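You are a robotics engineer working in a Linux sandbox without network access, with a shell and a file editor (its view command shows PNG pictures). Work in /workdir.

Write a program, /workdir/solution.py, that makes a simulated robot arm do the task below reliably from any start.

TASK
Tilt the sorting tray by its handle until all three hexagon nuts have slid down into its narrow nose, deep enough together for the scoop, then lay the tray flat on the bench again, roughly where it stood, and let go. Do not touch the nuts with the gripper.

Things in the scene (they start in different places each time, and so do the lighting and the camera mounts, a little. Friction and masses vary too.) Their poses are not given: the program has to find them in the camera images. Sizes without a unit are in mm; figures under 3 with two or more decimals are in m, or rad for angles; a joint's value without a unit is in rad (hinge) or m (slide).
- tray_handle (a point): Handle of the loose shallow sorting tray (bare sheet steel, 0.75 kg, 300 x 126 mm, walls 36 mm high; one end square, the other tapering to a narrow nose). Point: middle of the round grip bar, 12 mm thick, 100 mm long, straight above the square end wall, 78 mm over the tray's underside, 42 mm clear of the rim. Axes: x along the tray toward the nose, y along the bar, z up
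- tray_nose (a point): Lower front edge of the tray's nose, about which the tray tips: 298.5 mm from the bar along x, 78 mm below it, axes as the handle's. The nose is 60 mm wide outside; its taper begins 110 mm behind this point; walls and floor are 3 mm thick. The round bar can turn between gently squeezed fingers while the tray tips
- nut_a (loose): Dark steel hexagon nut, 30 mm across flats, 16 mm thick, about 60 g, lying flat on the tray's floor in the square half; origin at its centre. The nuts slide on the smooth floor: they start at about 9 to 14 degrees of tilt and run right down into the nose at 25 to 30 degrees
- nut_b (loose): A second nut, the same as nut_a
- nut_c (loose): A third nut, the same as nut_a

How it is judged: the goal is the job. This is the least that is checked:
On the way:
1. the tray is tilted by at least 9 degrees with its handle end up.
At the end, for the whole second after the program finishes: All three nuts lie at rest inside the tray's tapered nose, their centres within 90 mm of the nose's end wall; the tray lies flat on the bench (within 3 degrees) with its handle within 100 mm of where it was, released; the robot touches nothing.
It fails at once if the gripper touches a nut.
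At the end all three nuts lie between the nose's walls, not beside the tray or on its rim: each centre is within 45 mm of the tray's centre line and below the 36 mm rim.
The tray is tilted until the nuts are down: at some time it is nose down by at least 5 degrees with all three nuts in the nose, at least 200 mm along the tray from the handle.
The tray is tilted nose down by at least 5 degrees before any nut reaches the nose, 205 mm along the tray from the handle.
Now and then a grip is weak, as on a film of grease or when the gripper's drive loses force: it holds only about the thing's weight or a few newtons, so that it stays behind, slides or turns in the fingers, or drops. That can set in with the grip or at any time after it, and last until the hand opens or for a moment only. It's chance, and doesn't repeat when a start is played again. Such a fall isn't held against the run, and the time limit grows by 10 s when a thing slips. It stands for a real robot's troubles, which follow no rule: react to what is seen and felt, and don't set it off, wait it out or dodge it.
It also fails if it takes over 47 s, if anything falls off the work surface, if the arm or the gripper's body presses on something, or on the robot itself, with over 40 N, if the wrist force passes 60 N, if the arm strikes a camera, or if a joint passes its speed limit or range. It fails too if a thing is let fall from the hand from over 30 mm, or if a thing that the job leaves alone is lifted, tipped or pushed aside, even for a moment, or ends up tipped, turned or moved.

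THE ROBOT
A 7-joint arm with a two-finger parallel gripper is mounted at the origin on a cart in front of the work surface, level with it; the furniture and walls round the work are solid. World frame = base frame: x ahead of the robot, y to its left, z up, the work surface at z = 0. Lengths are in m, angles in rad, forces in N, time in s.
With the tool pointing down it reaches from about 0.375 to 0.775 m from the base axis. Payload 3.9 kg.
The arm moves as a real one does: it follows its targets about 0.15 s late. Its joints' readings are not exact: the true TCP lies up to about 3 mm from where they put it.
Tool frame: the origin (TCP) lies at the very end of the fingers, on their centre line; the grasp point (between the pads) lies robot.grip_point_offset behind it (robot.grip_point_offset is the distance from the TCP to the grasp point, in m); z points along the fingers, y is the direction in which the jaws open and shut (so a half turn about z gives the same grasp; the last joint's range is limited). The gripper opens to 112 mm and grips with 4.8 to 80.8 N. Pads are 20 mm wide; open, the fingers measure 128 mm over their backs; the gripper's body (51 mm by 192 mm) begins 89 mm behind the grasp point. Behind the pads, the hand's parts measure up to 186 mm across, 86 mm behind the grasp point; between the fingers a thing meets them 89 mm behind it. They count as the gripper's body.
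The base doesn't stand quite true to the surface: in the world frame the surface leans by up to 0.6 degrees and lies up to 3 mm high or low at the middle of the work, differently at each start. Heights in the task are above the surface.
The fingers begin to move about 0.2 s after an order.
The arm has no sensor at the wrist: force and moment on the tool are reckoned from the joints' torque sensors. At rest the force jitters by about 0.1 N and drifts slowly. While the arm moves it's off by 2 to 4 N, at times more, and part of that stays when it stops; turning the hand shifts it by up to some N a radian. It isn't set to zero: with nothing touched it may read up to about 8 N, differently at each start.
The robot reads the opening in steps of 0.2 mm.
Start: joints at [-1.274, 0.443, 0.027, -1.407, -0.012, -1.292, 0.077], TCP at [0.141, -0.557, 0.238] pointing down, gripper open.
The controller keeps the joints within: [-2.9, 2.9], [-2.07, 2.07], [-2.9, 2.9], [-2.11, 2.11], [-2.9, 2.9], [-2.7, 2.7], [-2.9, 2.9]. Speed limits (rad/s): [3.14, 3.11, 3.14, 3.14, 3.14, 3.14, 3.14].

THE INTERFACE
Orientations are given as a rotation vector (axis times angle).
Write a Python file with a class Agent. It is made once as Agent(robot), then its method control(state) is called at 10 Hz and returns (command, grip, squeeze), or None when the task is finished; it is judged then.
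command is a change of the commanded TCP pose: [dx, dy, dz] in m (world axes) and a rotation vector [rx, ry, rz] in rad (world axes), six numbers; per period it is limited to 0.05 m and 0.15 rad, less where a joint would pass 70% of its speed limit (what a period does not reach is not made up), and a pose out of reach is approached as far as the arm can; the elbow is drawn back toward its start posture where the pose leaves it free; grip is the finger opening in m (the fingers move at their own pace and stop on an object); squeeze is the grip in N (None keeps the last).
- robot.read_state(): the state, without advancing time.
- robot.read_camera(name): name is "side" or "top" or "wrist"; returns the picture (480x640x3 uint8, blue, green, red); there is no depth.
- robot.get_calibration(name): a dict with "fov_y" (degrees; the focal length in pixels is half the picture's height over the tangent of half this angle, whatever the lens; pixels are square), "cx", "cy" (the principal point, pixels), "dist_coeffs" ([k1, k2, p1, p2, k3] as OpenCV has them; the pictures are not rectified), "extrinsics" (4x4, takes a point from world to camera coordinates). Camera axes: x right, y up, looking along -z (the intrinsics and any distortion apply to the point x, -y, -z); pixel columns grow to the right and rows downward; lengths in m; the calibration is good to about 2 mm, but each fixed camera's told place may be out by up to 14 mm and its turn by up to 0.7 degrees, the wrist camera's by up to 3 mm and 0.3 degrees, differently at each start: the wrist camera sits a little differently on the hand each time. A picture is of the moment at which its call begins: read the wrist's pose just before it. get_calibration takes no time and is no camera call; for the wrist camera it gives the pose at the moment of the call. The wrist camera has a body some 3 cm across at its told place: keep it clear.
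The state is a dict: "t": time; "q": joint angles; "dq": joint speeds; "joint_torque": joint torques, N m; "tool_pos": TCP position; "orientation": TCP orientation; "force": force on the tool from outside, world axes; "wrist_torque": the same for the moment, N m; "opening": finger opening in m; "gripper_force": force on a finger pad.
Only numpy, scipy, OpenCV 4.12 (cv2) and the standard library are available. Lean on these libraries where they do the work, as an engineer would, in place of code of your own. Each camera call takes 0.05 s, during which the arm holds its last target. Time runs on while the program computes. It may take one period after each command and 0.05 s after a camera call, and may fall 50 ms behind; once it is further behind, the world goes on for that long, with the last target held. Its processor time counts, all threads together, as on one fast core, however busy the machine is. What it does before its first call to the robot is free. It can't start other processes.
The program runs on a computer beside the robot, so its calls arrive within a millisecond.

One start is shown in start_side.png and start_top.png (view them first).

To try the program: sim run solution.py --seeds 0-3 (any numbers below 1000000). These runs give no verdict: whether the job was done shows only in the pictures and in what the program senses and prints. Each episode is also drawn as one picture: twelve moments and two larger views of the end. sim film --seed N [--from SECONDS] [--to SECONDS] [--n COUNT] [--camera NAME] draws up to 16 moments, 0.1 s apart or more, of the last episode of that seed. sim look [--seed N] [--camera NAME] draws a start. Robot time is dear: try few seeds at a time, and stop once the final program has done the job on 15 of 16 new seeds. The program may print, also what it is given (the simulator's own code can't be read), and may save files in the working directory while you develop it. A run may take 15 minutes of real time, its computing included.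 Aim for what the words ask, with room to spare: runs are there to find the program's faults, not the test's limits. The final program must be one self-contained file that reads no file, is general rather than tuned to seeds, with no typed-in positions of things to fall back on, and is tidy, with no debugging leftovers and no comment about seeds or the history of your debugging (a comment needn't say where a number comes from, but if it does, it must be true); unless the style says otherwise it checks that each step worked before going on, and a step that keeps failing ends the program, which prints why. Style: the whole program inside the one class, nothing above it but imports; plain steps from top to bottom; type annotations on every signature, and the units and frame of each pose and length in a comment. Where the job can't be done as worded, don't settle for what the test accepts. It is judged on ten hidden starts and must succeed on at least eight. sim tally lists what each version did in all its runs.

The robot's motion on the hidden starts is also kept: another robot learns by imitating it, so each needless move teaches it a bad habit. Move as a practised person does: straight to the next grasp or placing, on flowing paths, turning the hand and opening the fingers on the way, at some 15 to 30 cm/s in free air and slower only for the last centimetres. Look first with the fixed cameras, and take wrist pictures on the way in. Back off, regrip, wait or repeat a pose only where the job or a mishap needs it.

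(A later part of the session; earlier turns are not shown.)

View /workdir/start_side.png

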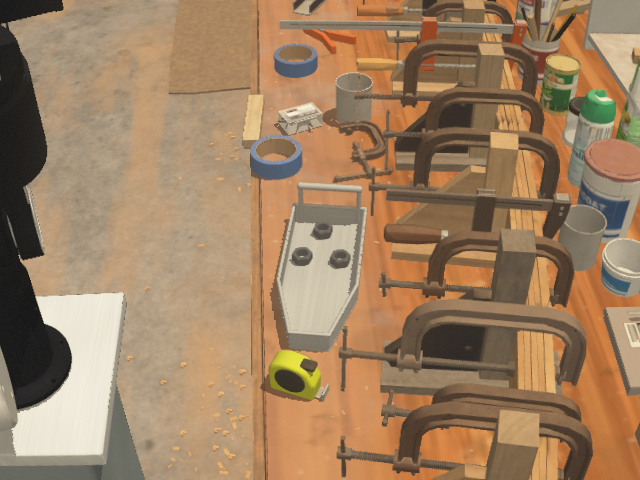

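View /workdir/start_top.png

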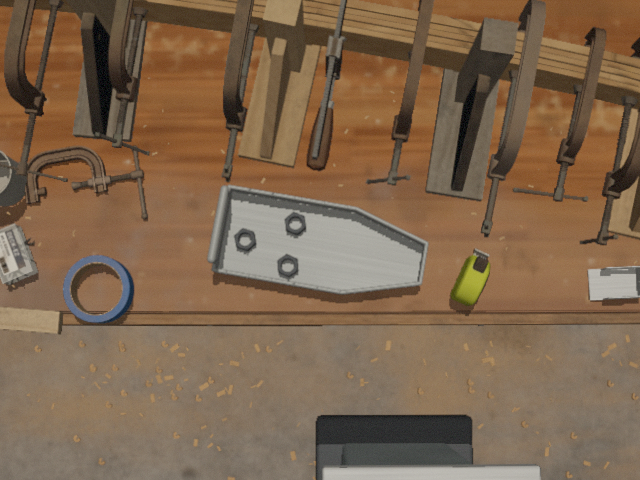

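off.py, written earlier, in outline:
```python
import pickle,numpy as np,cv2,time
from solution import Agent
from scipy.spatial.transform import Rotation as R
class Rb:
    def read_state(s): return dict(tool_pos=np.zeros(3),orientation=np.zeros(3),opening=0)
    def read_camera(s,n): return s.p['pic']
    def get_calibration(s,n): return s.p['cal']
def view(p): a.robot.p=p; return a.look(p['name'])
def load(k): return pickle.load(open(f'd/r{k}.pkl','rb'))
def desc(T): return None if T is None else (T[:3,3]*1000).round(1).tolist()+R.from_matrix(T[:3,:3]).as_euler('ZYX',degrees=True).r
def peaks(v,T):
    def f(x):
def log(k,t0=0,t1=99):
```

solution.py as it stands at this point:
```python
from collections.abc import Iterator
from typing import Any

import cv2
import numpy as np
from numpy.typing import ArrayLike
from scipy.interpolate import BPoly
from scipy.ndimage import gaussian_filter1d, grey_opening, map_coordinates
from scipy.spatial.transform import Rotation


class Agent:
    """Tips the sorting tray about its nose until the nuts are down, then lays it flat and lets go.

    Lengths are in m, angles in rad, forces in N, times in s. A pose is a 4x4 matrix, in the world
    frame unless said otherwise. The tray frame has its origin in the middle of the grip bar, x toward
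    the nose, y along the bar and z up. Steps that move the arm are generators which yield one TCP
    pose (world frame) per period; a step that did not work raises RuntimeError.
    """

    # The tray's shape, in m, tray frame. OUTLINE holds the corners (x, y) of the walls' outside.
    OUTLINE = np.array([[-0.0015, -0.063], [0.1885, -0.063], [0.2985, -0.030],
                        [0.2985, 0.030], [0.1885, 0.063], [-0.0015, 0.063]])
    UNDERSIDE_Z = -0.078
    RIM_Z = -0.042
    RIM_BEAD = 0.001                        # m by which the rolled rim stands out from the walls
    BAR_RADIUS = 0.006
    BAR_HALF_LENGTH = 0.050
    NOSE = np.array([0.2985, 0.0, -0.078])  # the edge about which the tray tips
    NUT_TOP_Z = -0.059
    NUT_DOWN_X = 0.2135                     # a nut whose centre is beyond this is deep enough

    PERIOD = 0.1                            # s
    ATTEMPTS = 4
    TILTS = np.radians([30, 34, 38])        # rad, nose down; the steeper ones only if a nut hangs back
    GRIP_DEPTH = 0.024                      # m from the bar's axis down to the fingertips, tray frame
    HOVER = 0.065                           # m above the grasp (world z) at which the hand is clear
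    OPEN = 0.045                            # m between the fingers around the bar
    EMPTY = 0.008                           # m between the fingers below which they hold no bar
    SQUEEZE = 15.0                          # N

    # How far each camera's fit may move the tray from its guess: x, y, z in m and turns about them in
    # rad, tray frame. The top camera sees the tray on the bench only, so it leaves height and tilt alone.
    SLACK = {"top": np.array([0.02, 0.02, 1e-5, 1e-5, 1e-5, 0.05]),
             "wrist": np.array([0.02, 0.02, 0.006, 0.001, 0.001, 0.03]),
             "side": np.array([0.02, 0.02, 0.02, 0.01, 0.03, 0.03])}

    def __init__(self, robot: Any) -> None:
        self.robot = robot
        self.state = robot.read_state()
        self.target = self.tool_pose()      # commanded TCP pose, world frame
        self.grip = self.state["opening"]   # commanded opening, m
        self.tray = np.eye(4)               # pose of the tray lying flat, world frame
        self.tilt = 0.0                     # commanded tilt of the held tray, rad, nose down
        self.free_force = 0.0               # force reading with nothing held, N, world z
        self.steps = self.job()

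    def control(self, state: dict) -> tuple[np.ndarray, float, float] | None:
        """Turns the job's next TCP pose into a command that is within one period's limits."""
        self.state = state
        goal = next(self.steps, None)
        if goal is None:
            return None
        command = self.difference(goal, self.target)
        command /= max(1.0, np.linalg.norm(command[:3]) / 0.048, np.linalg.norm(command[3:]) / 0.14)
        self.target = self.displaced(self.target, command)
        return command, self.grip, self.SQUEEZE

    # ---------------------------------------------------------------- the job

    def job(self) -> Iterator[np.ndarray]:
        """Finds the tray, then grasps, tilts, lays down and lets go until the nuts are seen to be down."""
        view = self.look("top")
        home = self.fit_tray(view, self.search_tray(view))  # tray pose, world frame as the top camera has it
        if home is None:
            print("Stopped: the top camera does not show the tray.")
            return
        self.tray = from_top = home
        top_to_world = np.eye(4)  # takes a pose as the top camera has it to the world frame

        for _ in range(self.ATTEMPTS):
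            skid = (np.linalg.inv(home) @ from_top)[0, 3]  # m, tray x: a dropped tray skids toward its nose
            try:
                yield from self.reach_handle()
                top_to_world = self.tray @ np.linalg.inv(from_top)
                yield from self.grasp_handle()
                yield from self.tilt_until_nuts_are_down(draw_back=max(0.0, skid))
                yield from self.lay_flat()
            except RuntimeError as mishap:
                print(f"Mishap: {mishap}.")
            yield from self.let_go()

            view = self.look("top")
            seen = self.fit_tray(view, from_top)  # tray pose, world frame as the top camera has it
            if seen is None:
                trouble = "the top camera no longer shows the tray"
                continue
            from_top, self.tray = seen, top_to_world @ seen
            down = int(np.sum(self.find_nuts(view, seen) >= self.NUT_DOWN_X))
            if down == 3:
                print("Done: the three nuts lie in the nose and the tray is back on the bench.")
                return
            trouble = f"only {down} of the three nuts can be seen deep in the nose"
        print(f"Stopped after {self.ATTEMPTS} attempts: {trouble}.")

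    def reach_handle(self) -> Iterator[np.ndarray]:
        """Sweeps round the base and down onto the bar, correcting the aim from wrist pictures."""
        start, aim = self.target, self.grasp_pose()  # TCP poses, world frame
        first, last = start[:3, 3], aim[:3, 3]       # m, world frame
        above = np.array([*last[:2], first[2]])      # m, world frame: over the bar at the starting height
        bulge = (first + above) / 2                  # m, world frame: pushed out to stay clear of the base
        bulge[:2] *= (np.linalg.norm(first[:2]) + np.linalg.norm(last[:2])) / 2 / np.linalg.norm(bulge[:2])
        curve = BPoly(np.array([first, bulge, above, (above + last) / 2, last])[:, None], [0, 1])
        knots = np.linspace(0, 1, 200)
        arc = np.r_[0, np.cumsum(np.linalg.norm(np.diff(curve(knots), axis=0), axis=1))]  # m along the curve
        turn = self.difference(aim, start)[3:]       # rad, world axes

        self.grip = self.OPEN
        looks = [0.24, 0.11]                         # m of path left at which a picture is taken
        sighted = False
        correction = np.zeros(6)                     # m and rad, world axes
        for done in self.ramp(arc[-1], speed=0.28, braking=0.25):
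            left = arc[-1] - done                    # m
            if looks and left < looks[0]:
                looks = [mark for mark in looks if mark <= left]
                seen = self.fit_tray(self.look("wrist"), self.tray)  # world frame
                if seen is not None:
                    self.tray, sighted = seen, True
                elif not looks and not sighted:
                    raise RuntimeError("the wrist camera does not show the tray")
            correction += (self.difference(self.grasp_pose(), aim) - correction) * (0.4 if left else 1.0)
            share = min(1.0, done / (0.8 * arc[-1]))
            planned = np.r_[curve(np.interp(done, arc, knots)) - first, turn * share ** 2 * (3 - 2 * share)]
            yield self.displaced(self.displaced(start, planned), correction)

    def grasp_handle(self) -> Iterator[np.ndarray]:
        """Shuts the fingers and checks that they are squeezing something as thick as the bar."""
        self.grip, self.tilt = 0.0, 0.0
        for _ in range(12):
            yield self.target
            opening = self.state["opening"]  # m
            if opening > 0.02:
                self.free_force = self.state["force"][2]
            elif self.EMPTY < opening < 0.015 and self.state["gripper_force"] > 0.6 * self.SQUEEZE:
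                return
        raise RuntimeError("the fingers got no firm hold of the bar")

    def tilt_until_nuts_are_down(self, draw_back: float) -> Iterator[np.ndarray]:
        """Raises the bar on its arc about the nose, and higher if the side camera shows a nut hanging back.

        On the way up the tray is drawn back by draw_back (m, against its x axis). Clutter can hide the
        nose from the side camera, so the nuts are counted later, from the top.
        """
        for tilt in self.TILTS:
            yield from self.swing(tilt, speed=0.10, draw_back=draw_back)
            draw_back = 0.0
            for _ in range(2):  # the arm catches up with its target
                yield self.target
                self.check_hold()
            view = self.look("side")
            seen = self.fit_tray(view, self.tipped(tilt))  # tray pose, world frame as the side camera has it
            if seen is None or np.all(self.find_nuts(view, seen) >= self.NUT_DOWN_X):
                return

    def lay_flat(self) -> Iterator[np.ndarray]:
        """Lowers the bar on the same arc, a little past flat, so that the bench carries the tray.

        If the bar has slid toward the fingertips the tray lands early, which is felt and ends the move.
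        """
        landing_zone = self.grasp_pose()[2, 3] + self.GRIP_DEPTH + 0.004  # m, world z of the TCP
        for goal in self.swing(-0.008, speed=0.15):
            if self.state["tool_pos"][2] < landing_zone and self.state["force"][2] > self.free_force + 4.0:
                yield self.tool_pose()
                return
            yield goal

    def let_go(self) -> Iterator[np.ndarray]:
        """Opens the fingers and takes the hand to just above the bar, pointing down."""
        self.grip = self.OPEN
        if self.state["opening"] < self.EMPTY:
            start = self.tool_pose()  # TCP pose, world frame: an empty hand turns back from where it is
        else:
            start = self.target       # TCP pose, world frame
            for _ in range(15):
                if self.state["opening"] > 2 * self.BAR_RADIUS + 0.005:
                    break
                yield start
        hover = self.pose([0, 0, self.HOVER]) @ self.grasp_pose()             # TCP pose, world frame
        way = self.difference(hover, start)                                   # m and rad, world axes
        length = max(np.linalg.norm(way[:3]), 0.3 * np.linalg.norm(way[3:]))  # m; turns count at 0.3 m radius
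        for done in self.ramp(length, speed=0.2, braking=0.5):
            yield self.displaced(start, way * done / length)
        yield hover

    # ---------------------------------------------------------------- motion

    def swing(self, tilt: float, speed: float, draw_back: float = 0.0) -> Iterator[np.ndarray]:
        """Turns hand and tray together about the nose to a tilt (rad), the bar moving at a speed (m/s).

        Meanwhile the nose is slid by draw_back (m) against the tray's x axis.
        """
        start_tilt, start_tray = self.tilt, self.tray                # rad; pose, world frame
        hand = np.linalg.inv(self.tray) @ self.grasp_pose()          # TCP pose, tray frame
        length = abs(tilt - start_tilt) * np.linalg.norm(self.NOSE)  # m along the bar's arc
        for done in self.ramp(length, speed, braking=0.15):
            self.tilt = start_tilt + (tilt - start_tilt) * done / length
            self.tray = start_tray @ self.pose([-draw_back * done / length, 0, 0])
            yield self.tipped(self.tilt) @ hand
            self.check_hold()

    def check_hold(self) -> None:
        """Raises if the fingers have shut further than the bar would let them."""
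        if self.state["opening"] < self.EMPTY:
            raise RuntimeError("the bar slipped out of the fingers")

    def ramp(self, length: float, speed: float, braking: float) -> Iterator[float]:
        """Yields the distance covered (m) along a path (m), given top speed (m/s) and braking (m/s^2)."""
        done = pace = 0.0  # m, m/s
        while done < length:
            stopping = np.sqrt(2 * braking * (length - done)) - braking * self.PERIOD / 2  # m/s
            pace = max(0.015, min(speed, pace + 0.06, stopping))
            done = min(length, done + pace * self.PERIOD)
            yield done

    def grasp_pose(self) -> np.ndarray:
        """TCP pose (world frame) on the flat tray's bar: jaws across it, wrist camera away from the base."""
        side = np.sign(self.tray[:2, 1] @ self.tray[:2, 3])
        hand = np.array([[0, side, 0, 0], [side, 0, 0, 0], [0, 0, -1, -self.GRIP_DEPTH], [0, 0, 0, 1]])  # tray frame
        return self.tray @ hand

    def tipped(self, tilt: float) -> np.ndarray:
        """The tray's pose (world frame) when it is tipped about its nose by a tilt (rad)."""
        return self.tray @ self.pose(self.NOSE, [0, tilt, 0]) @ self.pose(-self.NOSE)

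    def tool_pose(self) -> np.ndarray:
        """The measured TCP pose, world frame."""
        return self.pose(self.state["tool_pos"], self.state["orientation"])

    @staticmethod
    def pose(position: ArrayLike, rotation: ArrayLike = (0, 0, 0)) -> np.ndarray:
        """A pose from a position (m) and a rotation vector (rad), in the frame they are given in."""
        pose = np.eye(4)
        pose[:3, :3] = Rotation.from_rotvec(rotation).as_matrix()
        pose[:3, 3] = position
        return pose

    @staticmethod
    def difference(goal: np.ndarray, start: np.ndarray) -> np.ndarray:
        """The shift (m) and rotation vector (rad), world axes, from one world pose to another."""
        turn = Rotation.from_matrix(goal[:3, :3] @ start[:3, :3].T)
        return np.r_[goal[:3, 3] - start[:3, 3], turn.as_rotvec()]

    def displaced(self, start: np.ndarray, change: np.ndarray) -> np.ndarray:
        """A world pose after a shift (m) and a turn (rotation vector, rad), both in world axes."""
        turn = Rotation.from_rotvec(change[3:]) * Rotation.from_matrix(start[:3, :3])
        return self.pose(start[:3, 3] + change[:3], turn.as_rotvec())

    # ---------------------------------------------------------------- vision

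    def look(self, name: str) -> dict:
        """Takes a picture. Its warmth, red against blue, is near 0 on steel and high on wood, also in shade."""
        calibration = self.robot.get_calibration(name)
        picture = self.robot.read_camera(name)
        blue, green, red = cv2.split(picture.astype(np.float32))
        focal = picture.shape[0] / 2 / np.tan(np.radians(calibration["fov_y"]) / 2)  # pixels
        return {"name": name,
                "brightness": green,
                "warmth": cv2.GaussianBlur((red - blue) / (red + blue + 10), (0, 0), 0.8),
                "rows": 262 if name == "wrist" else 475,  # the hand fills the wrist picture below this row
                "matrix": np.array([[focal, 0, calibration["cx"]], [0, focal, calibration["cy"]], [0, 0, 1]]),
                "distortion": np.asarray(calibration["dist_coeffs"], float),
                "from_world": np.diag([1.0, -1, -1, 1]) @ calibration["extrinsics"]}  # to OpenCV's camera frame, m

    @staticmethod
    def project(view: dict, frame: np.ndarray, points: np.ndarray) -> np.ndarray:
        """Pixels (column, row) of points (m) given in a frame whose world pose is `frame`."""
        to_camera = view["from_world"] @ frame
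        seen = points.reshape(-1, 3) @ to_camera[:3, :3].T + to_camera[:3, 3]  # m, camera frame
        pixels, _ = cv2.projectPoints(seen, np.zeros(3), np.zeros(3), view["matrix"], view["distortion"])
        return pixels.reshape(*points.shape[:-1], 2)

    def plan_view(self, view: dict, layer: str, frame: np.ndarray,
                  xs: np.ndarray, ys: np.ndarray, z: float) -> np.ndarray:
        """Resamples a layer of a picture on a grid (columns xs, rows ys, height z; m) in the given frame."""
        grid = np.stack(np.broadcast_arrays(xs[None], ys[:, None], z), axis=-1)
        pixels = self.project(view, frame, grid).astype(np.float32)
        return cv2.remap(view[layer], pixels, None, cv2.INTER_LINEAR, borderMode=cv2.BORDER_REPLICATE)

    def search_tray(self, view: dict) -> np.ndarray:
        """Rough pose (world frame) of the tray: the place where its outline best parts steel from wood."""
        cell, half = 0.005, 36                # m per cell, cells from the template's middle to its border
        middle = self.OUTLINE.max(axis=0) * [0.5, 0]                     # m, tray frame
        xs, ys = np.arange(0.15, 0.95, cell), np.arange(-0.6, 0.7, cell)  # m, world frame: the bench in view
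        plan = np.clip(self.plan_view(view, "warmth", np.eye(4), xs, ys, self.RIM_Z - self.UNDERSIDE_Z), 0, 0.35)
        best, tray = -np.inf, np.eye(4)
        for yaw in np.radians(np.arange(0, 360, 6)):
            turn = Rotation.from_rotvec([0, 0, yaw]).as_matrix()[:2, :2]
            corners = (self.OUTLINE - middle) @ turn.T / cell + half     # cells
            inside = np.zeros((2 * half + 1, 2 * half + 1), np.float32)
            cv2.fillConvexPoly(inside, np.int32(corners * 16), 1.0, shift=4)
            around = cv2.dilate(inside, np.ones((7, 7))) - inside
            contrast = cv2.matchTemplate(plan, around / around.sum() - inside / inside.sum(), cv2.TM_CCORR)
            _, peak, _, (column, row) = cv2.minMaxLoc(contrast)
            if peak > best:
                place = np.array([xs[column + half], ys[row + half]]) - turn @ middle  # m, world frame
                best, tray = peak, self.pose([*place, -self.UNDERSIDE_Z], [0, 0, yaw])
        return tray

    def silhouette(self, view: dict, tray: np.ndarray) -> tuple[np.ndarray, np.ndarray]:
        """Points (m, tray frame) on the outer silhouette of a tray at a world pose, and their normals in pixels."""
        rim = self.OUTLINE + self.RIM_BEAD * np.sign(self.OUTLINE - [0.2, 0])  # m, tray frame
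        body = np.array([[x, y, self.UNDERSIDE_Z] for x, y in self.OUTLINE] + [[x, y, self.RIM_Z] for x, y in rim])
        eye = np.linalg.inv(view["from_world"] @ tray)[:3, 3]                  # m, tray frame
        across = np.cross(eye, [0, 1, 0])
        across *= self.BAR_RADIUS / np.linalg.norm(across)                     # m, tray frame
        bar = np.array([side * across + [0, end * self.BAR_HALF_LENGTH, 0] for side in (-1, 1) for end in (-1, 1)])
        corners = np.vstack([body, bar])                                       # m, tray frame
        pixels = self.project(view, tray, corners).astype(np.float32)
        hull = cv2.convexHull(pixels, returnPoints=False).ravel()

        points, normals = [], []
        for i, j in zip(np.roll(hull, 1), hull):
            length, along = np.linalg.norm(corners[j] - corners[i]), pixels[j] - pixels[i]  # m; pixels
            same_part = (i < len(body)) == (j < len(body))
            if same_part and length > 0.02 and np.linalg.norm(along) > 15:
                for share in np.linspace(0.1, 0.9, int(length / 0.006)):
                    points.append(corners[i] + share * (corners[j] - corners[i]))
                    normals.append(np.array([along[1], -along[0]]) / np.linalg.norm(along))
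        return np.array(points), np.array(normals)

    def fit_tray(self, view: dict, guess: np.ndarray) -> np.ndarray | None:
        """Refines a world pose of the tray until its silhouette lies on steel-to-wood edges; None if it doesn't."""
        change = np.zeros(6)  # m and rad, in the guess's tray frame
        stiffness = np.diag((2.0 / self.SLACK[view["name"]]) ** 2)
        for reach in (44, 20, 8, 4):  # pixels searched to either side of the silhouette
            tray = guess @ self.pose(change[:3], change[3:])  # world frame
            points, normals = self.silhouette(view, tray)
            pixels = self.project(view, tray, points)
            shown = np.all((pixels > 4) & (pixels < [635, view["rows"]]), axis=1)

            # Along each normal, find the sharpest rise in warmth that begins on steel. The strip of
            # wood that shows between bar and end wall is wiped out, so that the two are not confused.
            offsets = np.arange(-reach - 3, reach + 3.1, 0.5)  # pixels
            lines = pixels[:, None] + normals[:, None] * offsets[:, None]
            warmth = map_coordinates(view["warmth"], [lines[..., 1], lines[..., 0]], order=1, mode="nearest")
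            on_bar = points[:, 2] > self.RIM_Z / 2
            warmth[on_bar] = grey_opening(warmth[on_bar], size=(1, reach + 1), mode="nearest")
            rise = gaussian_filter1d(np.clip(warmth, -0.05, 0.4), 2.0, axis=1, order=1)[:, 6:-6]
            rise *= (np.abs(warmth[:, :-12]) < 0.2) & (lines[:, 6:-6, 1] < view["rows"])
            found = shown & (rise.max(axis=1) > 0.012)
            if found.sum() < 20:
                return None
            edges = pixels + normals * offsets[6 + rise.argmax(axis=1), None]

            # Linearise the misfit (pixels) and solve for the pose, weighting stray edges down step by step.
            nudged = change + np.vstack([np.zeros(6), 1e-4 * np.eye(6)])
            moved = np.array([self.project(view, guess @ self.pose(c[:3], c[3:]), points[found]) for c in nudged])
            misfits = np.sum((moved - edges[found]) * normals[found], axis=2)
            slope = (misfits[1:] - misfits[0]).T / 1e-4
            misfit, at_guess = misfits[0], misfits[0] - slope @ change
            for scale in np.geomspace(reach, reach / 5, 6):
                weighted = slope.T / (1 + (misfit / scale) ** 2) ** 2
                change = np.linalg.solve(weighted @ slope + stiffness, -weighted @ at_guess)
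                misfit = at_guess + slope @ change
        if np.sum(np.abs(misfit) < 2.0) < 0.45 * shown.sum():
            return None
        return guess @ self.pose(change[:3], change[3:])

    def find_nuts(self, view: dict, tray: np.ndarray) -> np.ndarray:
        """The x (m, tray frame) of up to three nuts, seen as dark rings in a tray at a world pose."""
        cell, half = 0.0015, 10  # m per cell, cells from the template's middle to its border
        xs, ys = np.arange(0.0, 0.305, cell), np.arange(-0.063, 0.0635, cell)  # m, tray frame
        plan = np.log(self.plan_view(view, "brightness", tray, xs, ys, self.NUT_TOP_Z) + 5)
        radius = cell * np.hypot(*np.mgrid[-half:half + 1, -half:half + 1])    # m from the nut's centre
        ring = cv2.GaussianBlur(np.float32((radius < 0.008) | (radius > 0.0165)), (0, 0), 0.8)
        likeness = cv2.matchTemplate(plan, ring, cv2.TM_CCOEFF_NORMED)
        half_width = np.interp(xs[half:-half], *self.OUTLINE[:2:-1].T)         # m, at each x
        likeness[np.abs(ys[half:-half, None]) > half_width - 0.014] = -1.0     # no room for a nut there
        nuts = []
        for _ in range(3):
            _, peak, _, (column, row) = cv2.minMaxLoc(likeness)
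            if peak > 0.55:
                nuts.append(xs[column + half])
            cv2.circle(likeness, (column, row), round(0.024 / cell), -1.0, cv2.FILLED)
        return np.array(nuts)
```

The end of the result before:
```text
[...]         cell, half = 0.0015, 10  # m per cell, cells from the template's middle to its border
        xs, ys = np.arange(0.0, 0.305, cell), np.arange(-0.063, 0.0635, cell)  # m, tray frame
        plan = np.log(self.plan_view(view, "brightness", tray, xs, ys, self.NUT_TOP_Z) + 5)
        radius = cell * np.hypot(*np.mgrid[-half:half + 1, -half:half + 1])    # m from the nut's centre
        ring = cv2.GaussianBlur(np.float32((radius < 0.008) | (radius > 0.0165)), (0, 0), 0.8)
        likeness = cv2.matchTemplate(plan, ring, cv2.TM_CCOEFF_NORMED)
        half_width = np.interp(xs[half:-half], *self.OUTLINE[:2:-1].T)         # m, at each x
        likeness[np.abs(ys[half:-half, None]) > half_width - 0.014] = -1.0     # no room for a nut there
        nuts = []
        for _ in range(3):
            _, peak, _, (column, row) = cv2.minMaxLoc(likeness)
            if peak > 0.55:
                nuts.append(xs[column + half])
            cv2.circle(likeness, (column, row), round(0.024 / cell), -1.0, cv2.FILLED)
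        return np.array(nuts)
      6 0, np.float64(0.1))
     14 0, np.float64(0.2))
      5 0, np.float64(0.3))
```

```bash
cd /workdir; python3 - <<'E'
s=open('solution.py').read()
def rep(a,b):
    global s
    assert s.count(a)==1,a
    s=s.replace(a,b)
rep('''        goal = next(self.steps, None)
''','''        try:
            goal = next(self.steps, None)  # TCP pose, world frame
        except RuntimeError as reason:
            print(f"Stopped: {reason}.")
            return None
''')
rep('''        command = self.difference(goal, self.target)
''','''        command = self.difference(goal, self.target)  # m and rad, world axes
''')
rep('''            print("Stopped: the top camera does not show the tray.")
            return
''','''            raise RuntimeError("the top camera does not show the tray")
''')
rep('''to the world frame

''','''to the world frame
        tilted = False

''')
rep('''skid))
                yield from self.lay_flat()
            except RuntimeError as mishap:
''','''skid))
                tilted = True
                yield from self.lay_flat()
            except RuntimeError as mishap:
                trouble = str(mishap)
''')
rep('''seen, top_to_world @ seen
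''','''seen, top_to_world @ seen
            if not tilted:
                continue
''')
rep('''        print(f"Stopped after {self.ATTEMPTS} attempts: {trouble}.")''','''        raise RuntimeError(f"after {self.ATTEMPTS} attempts, {trouble}")''')
rep('''                yield start
''','''                yield start
            else:
                raise RuntimeError("the fingers do not open")
''')
rep('''        cell, half = 0.005, 36                # m per''','''        cell, half = 0.005, 36  # m per''')
rep('''[0.5, 0]                     # m, tray''','''[0.5, 0]                      # m, tray''')
rep('''        def_placeholder''','') if False else None
rep('''        """Turns hand and tray together''','''        """Turns hand and tray together''')
open('solution.py','w').write(s)
E
sim run solution.py --seeds 100-107
```

```text
seed 100: ran (11.55 s)
  peaks (forces smoothed over 0.04 s; joint_speed as a share of its limit): {'wrist_N': 25.75, 'joint_speed': 0.25}
  printed:
    Done: the three nuts lie in the nose and the tray is back on the bench.
seed 101: ran (11.45 s)
  peaks (forces smoothed over 0.04 s; joint_speed as a share of its limit): {'wrist_N': 10.03, 'joint_speed': 0.23}
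  printed:
    Done: the three nuts lie in the nose and the tray is back on the bench.
seed 102: ran (11.65 s)
  peaks (forces smoothed over 0.04 s; joint_speed as a share of its limit): {'wrist_N': 9.4, 'joint_speed': 0.25}
  printed:
    Done: the three nuts lie in the nose and the tray is back on the bench.
seed 103: ran (11.45 s)
  peaks (forces smoothed over 0.04 s; joint_speed as a share of its limit): {'wrist_N': 15.28, 'joint_speed': 0.23}
  printed:
    Done: the three nuts lie in the nose and the tray is back on the bench.
seed 104: ran (11.65 s)
  peaks (forces smoothed over 0.04 s; joint_speed as a share of its limit): {'wrist_N': 7.63, 'joint_speed': 0.24}
  printed:
    Done: the three nuts lie in the nose and the tray is back on the bench.
seed 105: ran (14.55 s)
  peaks (forces smoothed over 0.04 s; joint_speed as a share of its limit): {'wrist_N': 7.17, 'joint_speed': 0.23}
  printed:
    Mishap: the bar slipped out of the fingers.
    Done: the three nuts lie in the nose and the tray is back on the bench.
seed 106: ran (14.45 s)
  peaks (forces smoothed over 0.04 s; joint_speed as a share of its limit): {'wrist_N': 6.72, 'joint_speed': 0.24}
  printed:
    Mishap: the bar slipped out of the fingers.
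    Done: the three nuts lie in the nose and the tray is back on the bench.
seed 107: ran (11.45 s)
  peaks (forces smoothed over 0.04 s; joint_speed as a share of its limit): {'wrist_N': 8.18, 'joint_speed': 0.26}
  printed:
    Done: the three nuts lie in the nose and the tray is back on the bench.
seed 100 drawn, picture: /workdir/pics/film_25_100.png
seed 101 drawn, picture: /workdir/pics/film_25_101.png
seed 102 drawn, picture: /workdir/pics/film_25_102.png
seed 103 drawn, picture: /workdir/pics/film_25_103.png
seed 104 drawn, picture: /workdir/pics/film_25_104.png
seed 105 drawn, picture: /workdir/pics/film_25_105.png
seed 106 drawn, picture: /workdir/pics/film_25_106.png
seed 107 drawn, picture: /workdir/pics/film_25_107.png
8 run
```

```bash
cd /workdir; sim tally | tail -2; python3 -c "
import cv2,numpy as np
im=[cv2.imread(f'pics/film_25_{i}.png')[675:,600:] for i in range(100,108)]
cv2.imwrite('m.png',np.vstack([np.hstack([i[80:370] for i in im[j:j+2]]) for j in (0,2,4,6)]))"
```

View /workdir/m.png

View /workdir/pics/film_25_100.png

View /workdir/pics/film_25_105.png

```text
version 5, dev_drop.py: 3 runs, on seeds 18-20; peak wrist force 28 N, highest fall 29 mm, largest shift of a thing to be left alone 0 mm
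version 6, solution.py as it stands: 8 runs, on seeds 100-107; peak wrist force 26 N, highest fall 6 mm, largest shift of a thing to be left alone 0 mm
```

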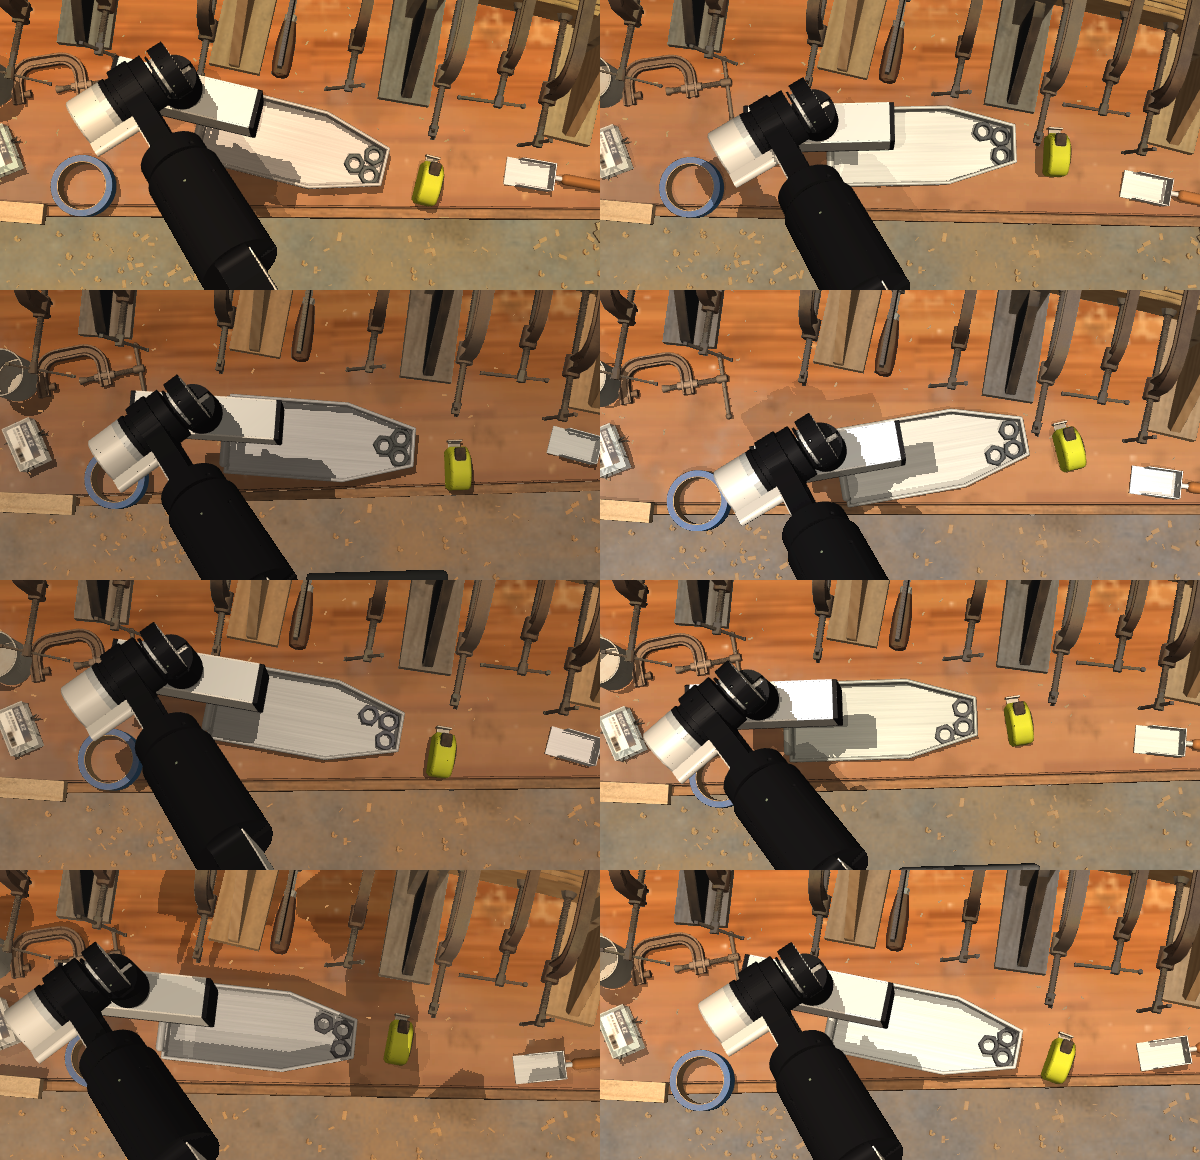

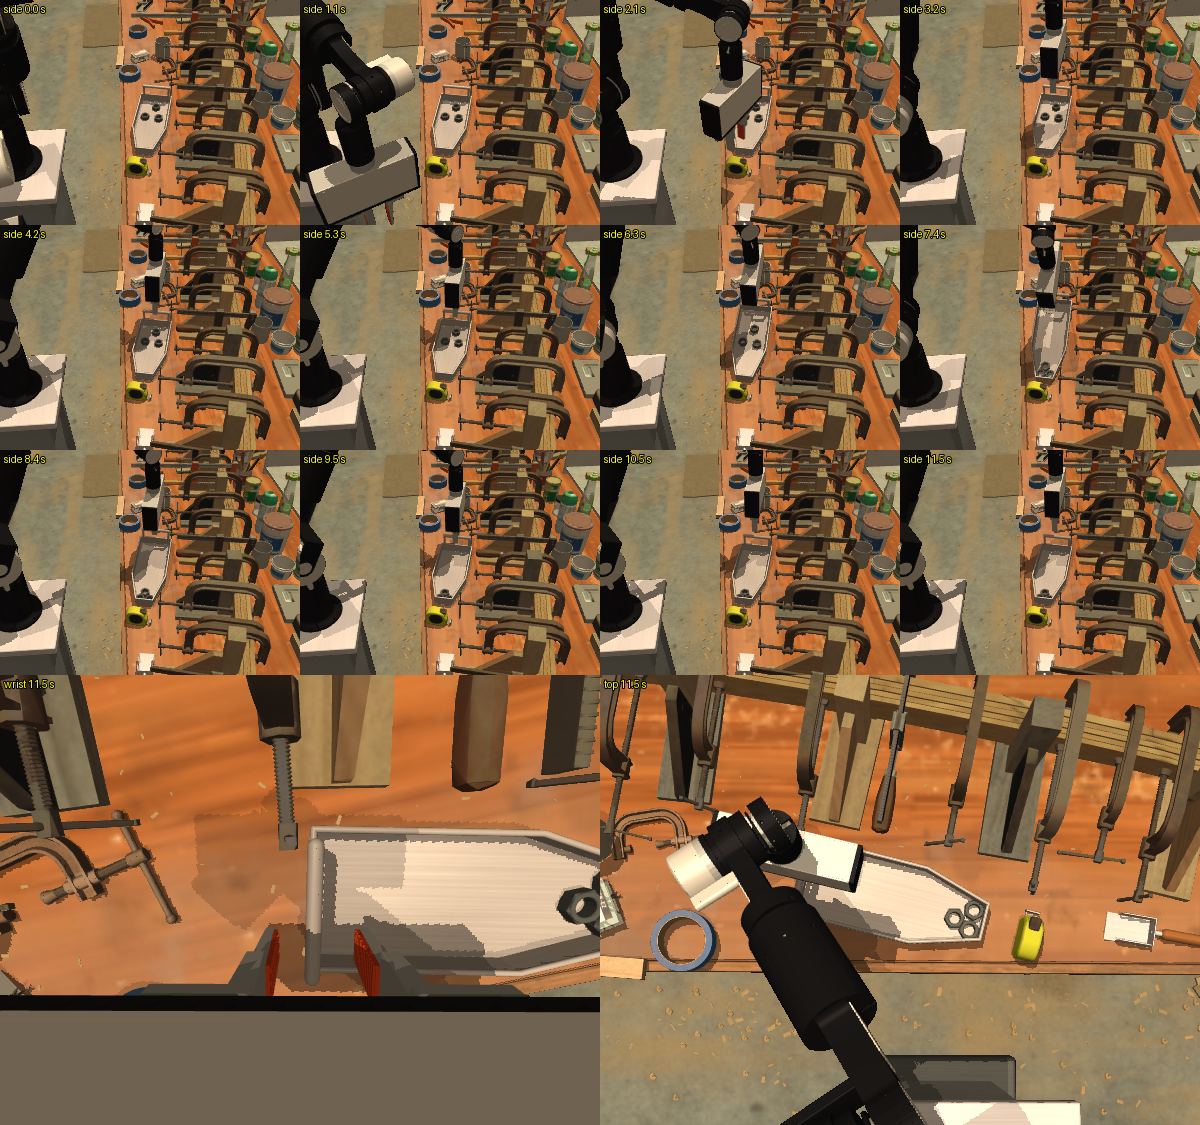

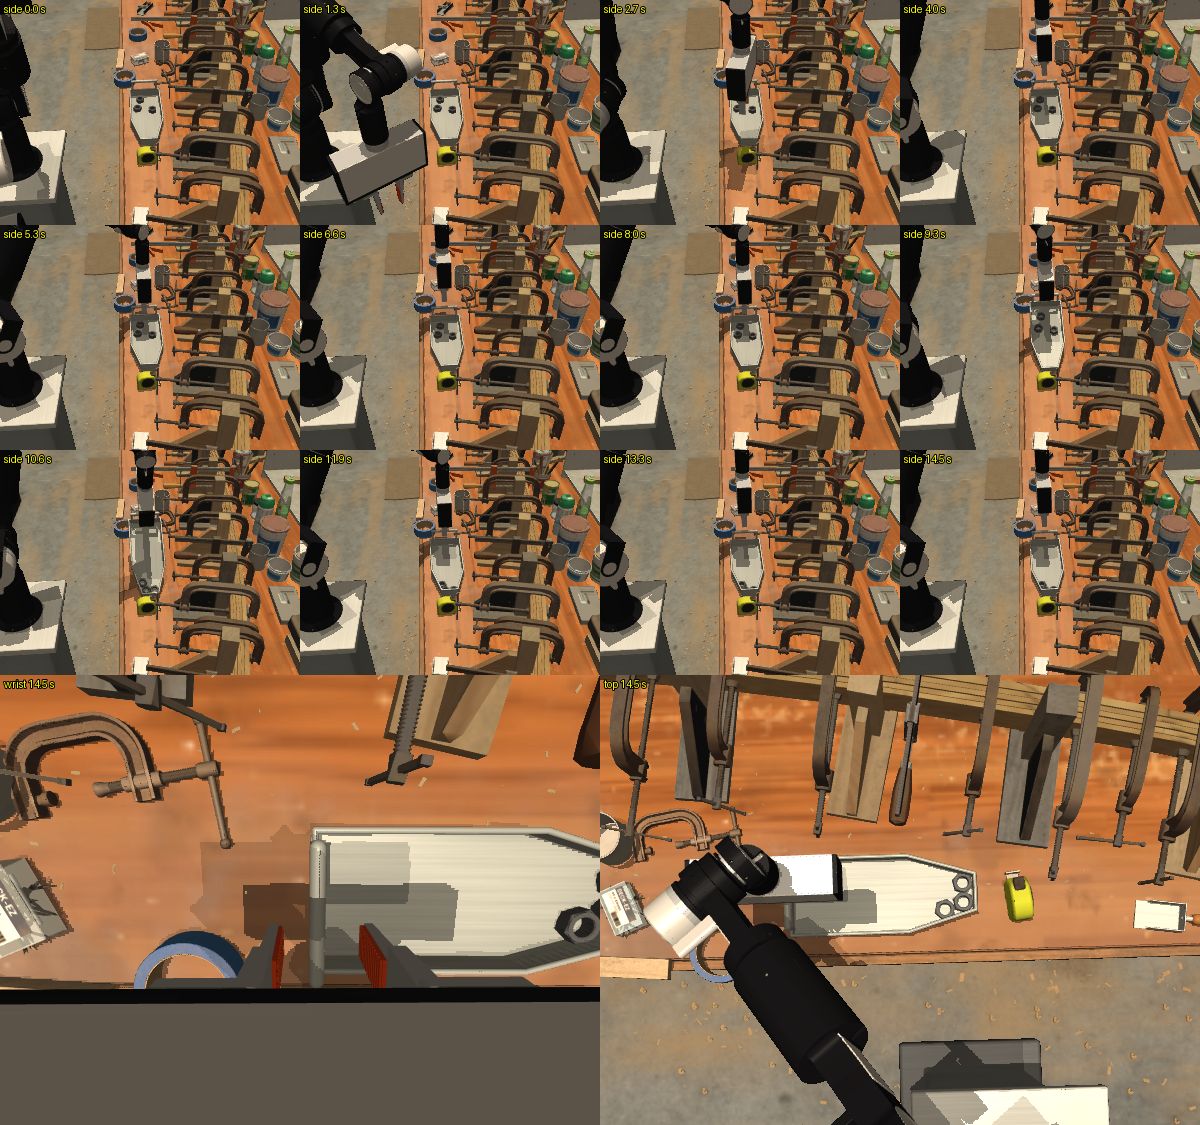

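```bash
cd /workdir; cat solution.py tail.py > dev.py; sim run dev.py --seeds 100; python3 -c "
from off import *
log(13,4,10.3)"
```

```text
seed 100: ran (11.55 s)
  peaks (forces smoothed over 0.04 s; joint_speed as a share of its limit): {'wrist_N': 7.96, 'joint_speed': 0.25}
  printed:
    13 0.0 top [502.4, 267.3, 78.0, -103.1, -0.0, -0.0]
    13 2.95 wrist [504.2, 290.2, 83.1, -102.9, -0.0, 0.0]
    13 3.5 wrist [504.9, 292.0, 83.5, -102.7, -0.0, -0.0]
    13 7.35 side [484.2, 208.8, 208.0, -103.0, 30.0, -0.2]
       nuts []
    13 10.2 top [504.2, 267.4, 78.0, -103.5, -0.0, -0.0]
       nuts [250. 278. 278.]
    Done: the three nuts lie in the nose and the tray is back on the bench.
seed 100 drawn, picture: /workdir/pics/film_26_100.png
1 run
4.05 [504.1 287.6 106.1] [  0.7   4.  -31.4] [ 4.5 -1.2 -1.6] 44.9 0.0 0.045
4.15 [506.5 291.1  93.1] [ -1.6   0.8 -25.9] [ 4.4 -2.2 -0.3] 44.9 0.0 0.045
4.25 [506.4 291.7  81.6] [ -1.5   0.2 -19.3] [ 3.6 -2.4 -2.2] 44.9 0.0 0.045
4.35 [506.3 291.2  72.5] [ -1.3   0.7 -12.7] [ 3.1 -2.8 -1.7] 44.9 0.0 0.045
4.45 [506.4 290.8  66.3] [-1.5  1.2 -6.8] [ 4.  -3.3 -0.7] 44.9 0.0 0.045
4.55 [505.8 291.1  62.6] [-0.9  0.9 -3.1] [ 4.5 -3.6 -1.1] 44.9 0.0 0.0
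4.65 [505.  291.   60.7] [-0.1  1.  -1.2] [ 4.2 -3.5 -1.7] 44.9 0.0 0.0
4.75 [503.9 290.6  59.8] [ 1.   1.4 -0.3] [ 4.6 -3.3 -1.2] 44.9 0.0 0.0
4.85 [502.9 290.1  59.1] [2.  1.9 0.4] [ 3.2 -2.4 -1.1] 37.3 0.0 0.0
4.95 [503.3 290.4  59.3] [1.6 1.5 0.2] [ 3.4 -2.3 -1.1] 25.3 0.0 0.0
5.05 [504.1 291.   59.7] [ 0.8  1.  -0.2] [ 3.5 -2.7 -0.5] 12.9 0.0 0.0
5.15 [504.3 291.1  59.7] [ 0.4 -0.2  5.6] [ 2.6 -3.8 -1.1] 11.6 15.0 0.0
5.25 [504.2 291.2  59.7] [ 0.  -2.3 15.2] [ 3.1 -3.7 -0. ] 11.6 15.0 0.0
5.35 [503.6 293.2  60.9] [ 0.1 -6.7 23.5] [ 4.2 -2.1 -8.5] 11.6 15.0 0.0
5.45 [502.8 292.8  68.2] [ 0.3 -8.9 25.6] [ 4.4 -0.7 -7.9] 11.6 15.0 0.0
5.55 [503.6 288.9  78.7] [-1.2 -7.9 24.6] [ 3.3 -0.9 -6.8] 11.6 15.0 0.0
5.65 [503.9 284.8  88.5] [-2.2 -7.1 24. ] [ 4.  -2.4 -6.4] 11.6 15.0 0.0
5.75 [503.1 281.9  97.9] [-2.2 -7.7 23.7] [ 3.3 -2.4 -7.7] 11.6 15.0 0.0
5.85 [502.4 278.6 107.2] [-2.3 -8.3 23.5] [ 4.4 -1.6 -7.5] 11.6 15.0 0.0
5.95 [501.6 275.1 116.4] [-2.4 -8.8 23.2] [ 4.9 -3.1 -7.8] 11.6 15.0 0.0
6.05 [500.7 271.3 125.4] [-2.5 -9.4 22.9] [ 4.3 -2.5 -7. ] 11.6 15.0 0.0
6.15 [499.8 267.2 134.4] [ -2.7 -10.   22.5] [ 4.  -2.6 -7.8] 11.6 15.0 0.0
6.25 [498.8 263.  143.2] [ -2.9 -10.7  22.1] [ 3.3 -3.  -6.8] 11.6 15.0 0.0
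6.35 [498.3 258.6 152. ] [ -3.5 -11.4  21.6] [ 3.3 -2.9 -7.7] 11.6 15.0 0.0
6.45 [498.6 254.  160.8] [ -5.  -12.1  20.6] [ 3.1 -1.5 -7. ] 11.6 15.0 0.0
6.55 [498.1 248.9 169.3] [ -5.5 -11.6  18.5] [ 4.1 -2.6 -6.2] 11.6 15.0 0.0
6.65 [496.5 244.2 177. ] [ -4.8 -10.7  15.9] [ 4.4 -2.1 -6.3] 11.6 15.0 0.0
6.75 [495.3 241.1 184.2] [ -4.2 -10.7  12.6] [ 3.9 -3.7 -7.3] 11.6 15.0 0.0
6.85 [494.3 237.7 190. ] [-3.7 -9.4  9.5] [ 3.1 -2.9 -8.1] 11.6 15.0 0.0
6.95 [493.7 234.  194.4] [-3.4 -7.   6.6] [ 4.4 -2.2 -6.9] 11.6 15.0 0.0
7.05 [492.8 231.3 197.8] [-2.5 -4.6  3.7] [ 5.3 -2.4 -6. ] 11.6 15.0 0.0
7.15 [491.8 229.1 200.2] [-1.6 -2.5  1.3] [ 4.8 -2.2 -6.4] 11.6 15.0 0.0
7.25 [491.3 227.6 201.5] [-1.1 -1.  -0. ] [ 5.5 -1.7 -6.4] 11.6 15.0 0.0
7.35 [491.2 225.7 201.8] [-0.2  4.6 -4.9] [ 4.8 -1.6 -6.7] 11.6 15.0 0.0
7.50 [491.  224.1 201.6] [  1.6  13.3 -14. ] [ 5.  -4.9 -8.8] 11.6 15.0 0.0
7.60 [488.4 227.1 199.5] [  6.1  18.7 -23.8] [ 3.8 -3.7 -4.9] 11.6 15.1 0.0
7.70 [489.3 232.4 193.2] [  7.   21.1 -30. ] [ 5.7 -3.3 -6.4] 11.6 15.1 0.0
7.80 [490.8 240.  183.3] [  7.   20.8 -32.8] [ 3.8 -2.4 -5.7] 11.6 15.1 0.0
7.90 [492.2 247.9 171.6] [  7.1  19.4 -34.2] [ 4.4 -3.1 -5.7] 11.6 15.1 0.0
8.00 [493.8 255.3 159.2] [  6.9  17.9 -35.2] [ 4.3 -2.  -5.7] 11.6 15.1 0.0
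8.10 [495.3 262.2 146.3] [  6.5  15.9 -35.1] [ 4.6 -2.3 -6.5] 11.6 15.0 0.0
8.20 [497.5 268.6 133.3] [  5.2  13.4 -33.5] [ 4.9 -3.5 -6.3] 11.6 15.0 0.0
8.30 [499.8 274.3 120.5] [  3.5  10.8 -30.9] [ 5.3 -2.8 -7.2] 11.6 15.0 0.0
8.40 [500.8 279.  108.7] [  3.1   8.4 -27.9] [ 3.9 -1.5 -6.3] 11.6 15.0 0.0
8.50 [501.6 282.8  98. ] [  2.7   6.4 -24.7] [ 4.1 -2.7 -5.3] 11.6 15.0 0.0
8.60 [502.3 285.8  88.5] [  2.3   4.8 -21.3] [ 5.2 -1.8 -5.8] 11.6 15.0 0.0
8.70 [503.2 288.   80.3] [  1.6   3.5 -17.8] [ 4.5 -0.9 -5.4] 11.6 15.0 0.0
8.80 [504.  289.6  72.8] [  0.9   2.4 -13.5] [ 4.1 -1.7 -6.5] 11.6 15.0 0.0
8.90 [504.3 290.8  66.5] [ 0.7  1.6 -9. ] [ 4.1 -2.  -6.2] 11.6 15.0 0.0
9.00 [504.5 291.5  62. ] [ 0.5  0.9 -4.9] [ 4.2 -1.  -5.4] 11.6 15.0 0.0
9.10 [504.7 291.9  59.5] [ 0.3  0.5 -2.4] [ 1.2 -1.9  7.9] 11.6 15.0 0.045
9.20 [505.4 291.8  59.5] [-0.4  0.6 -2.4] [ 2.  -2.6  6.7] 11.6 15.0 0.045
9.30 [505.6 291.8  59.5] [-0.6  0.6 -2.4] [ 1.9 -2.8  6.8] 11.6 15.0 0.045
9.40 [505.4 291.7  58.9] [-0.4  0.7  4.2] [ 4.6 -2.1 -1.1] 19.2 0.0 0.045
9.50 [505.3 291.6  58.6] [-0.3  0.7 16.5] [ 4.2 -2.1 -1.4] 31.2 0.0 0.045
9.60 [504.4 290.8  59.8] [ 0.5  1.4 33.3] [ 4.2 -2.2 -2.7] 42.3 0.0 0.045
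9.70 [503.8 290.1  67.7] [ 1.2  2.  40.7] [ 3.6 -3.3 -3. ] 44.7 0.0 0.045
9.80 [504.5 291.   84. ] [ 0.4  1.1 34.6] [ 3.9 -2.2 -1.5] 44.9 0.0 0.045
9.90 [505.1 292.1 101.2] [-0.2 -0.1 22.6] [ 3.9 -2.3 -0.9] 44.9 0.0 0.045
10.00 [505.1 292.7 114.1] [-0.2 -0.7 10.4] [ 3.7 -3.2 -1.4] 44.9 0.0 0.045
10.10 [504.8 292.9 121.4] [ 0.1 -1.   3. ] [ 3.8 -3.1 -2.2] 44.9 0.0 0.045
10.20 [504.6 292.6 124.1] [ 0.3 -0.6  0.4] [ 3.7 -2.8 -3.3] 44.9 0.0 0.045
```

```bash
cd /workdir; sim run solution.py --seeds 108-115 | grep -v drawn; sim tally | tail -3; python3 -c "
import cv2,numpy as np,glob
im=[cv2.imread(sorted(glob.glob(f'pics/film_*_{i}.png'))[-1])[675:,600:] for i in range(108,116)]
cv2.imwrite('m.png',np.vstack([np.hstack([i[80:370] for i in im[j:j+2]]) for j in (0,2,4,6)]))"
```

View /workdir/m.png

```text
seed 108: ran (11.55 s)
  peaks (forces smoothed over 0.04 s; joint_speed as a share of its limit): {'wrist_N': 6.63, 'joint_speed': 0.24}
  printed:
    Done: the three nuts lie in the nose and the tray is back on the bench.
seed 109: ran (11.65 s)
  peaks (forces smoothed over 0.04 s; joint_speed as a share of its limit): {'wrist_N': 7.74, 'joint_speed': 0.24}
  printed:
    Done: the three nuts lie in the nose and the tray is back on the bench.
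seed 110: ran (11.35 s)
  peaks (forces smoothed over 0.04 s; joint_speed as a share of its limit): {'wrist_N': 13.32, 'joint_speed': 0.23}
  printed:
    Done: the three nuts lie in the nose and the tray is back on the bench.
seed 111: ran (11.25 s)
  peaks (forces smoothed over 0.04 s; joint_speed as a share of its limit): {'wrist_N': 13.29, 'joint_speed': 0.24}
  printed:
    Done: the three nuts lie in the nose and the tray is back on the bench.
seed 112: ran (11.75 s)
  peaks (forces smoothed over 0.04 s; joint_speed as a share of its limit): {'wrist_N': 7.81, 'joint_speed': 0.26}
  printed:
    Done: the three nuts lie in the nose and the tray is back on the bench.
seed 113: ran (11.35 s)
  peaks (forces smoothed over 0.04 s; joint_speed as a share of its limit): {'wrist_N': 6.87, 'joint_speed': 0.24}
  printed:
    Done: the three nuts lie in the nose and the tray is back on the bench.
seed 114: ran (11.25 s)
  peaks (forces smoothed over 0.04 s; joint_speed as a share of its limit): {'wrist_N': 22.38, 'joint_speed': 0.23}
  printed:
    Done: the three nuts lie in the nose and the tray is back on the bench.
seed 115: ran (11.65 s)
  peaks (forces smoothed over 0.04 s; joint_speed as a share of its limit): {'wrist_N': 7.18, 'joint_speed': 0.25}
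  printed:
    Done: the three nuts lie in the nose and the tray is back on the bench.
8 run
version 5, dev_drop.py: 3 runs, on seeds 18-20; peak wrist force 28 N, highest fall 29 mm, largest shift of a thing to be left alone 0 mm
version 6, solution.py as it stands: 16 runs, on seeds 100-115; peak wrist force 26 N, highest fall 6 mm, largest shift of a thing to be left alone 0 mm
version 7, dev.py: 1 runs, on seeds 100; peak wrist force 8 N, highest fall 4 mm, largest shift of a thing to be left alone 0 mm
```

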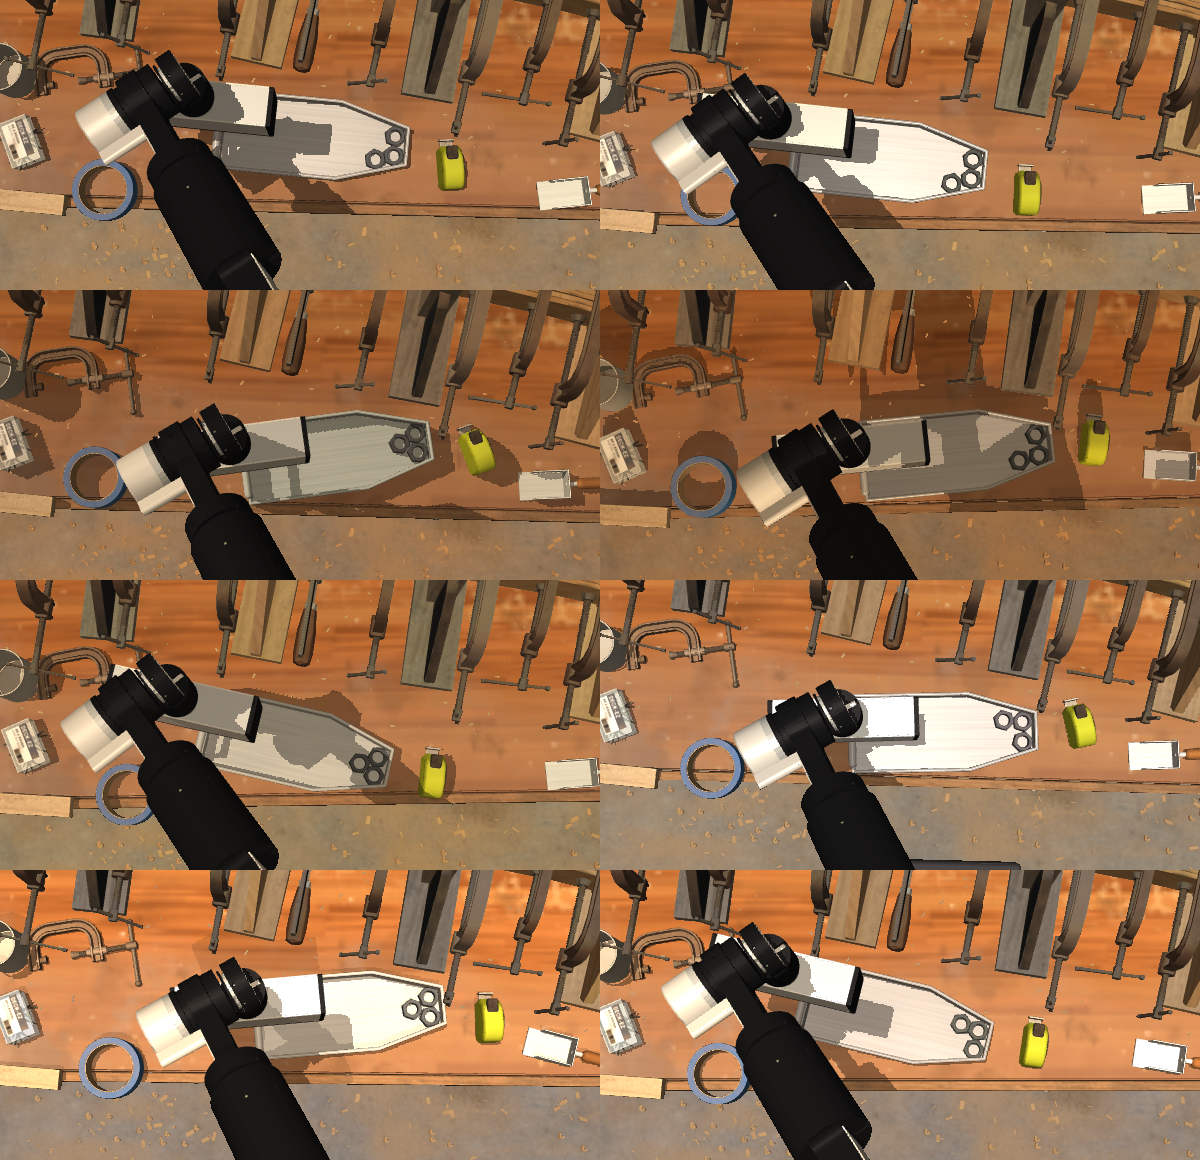

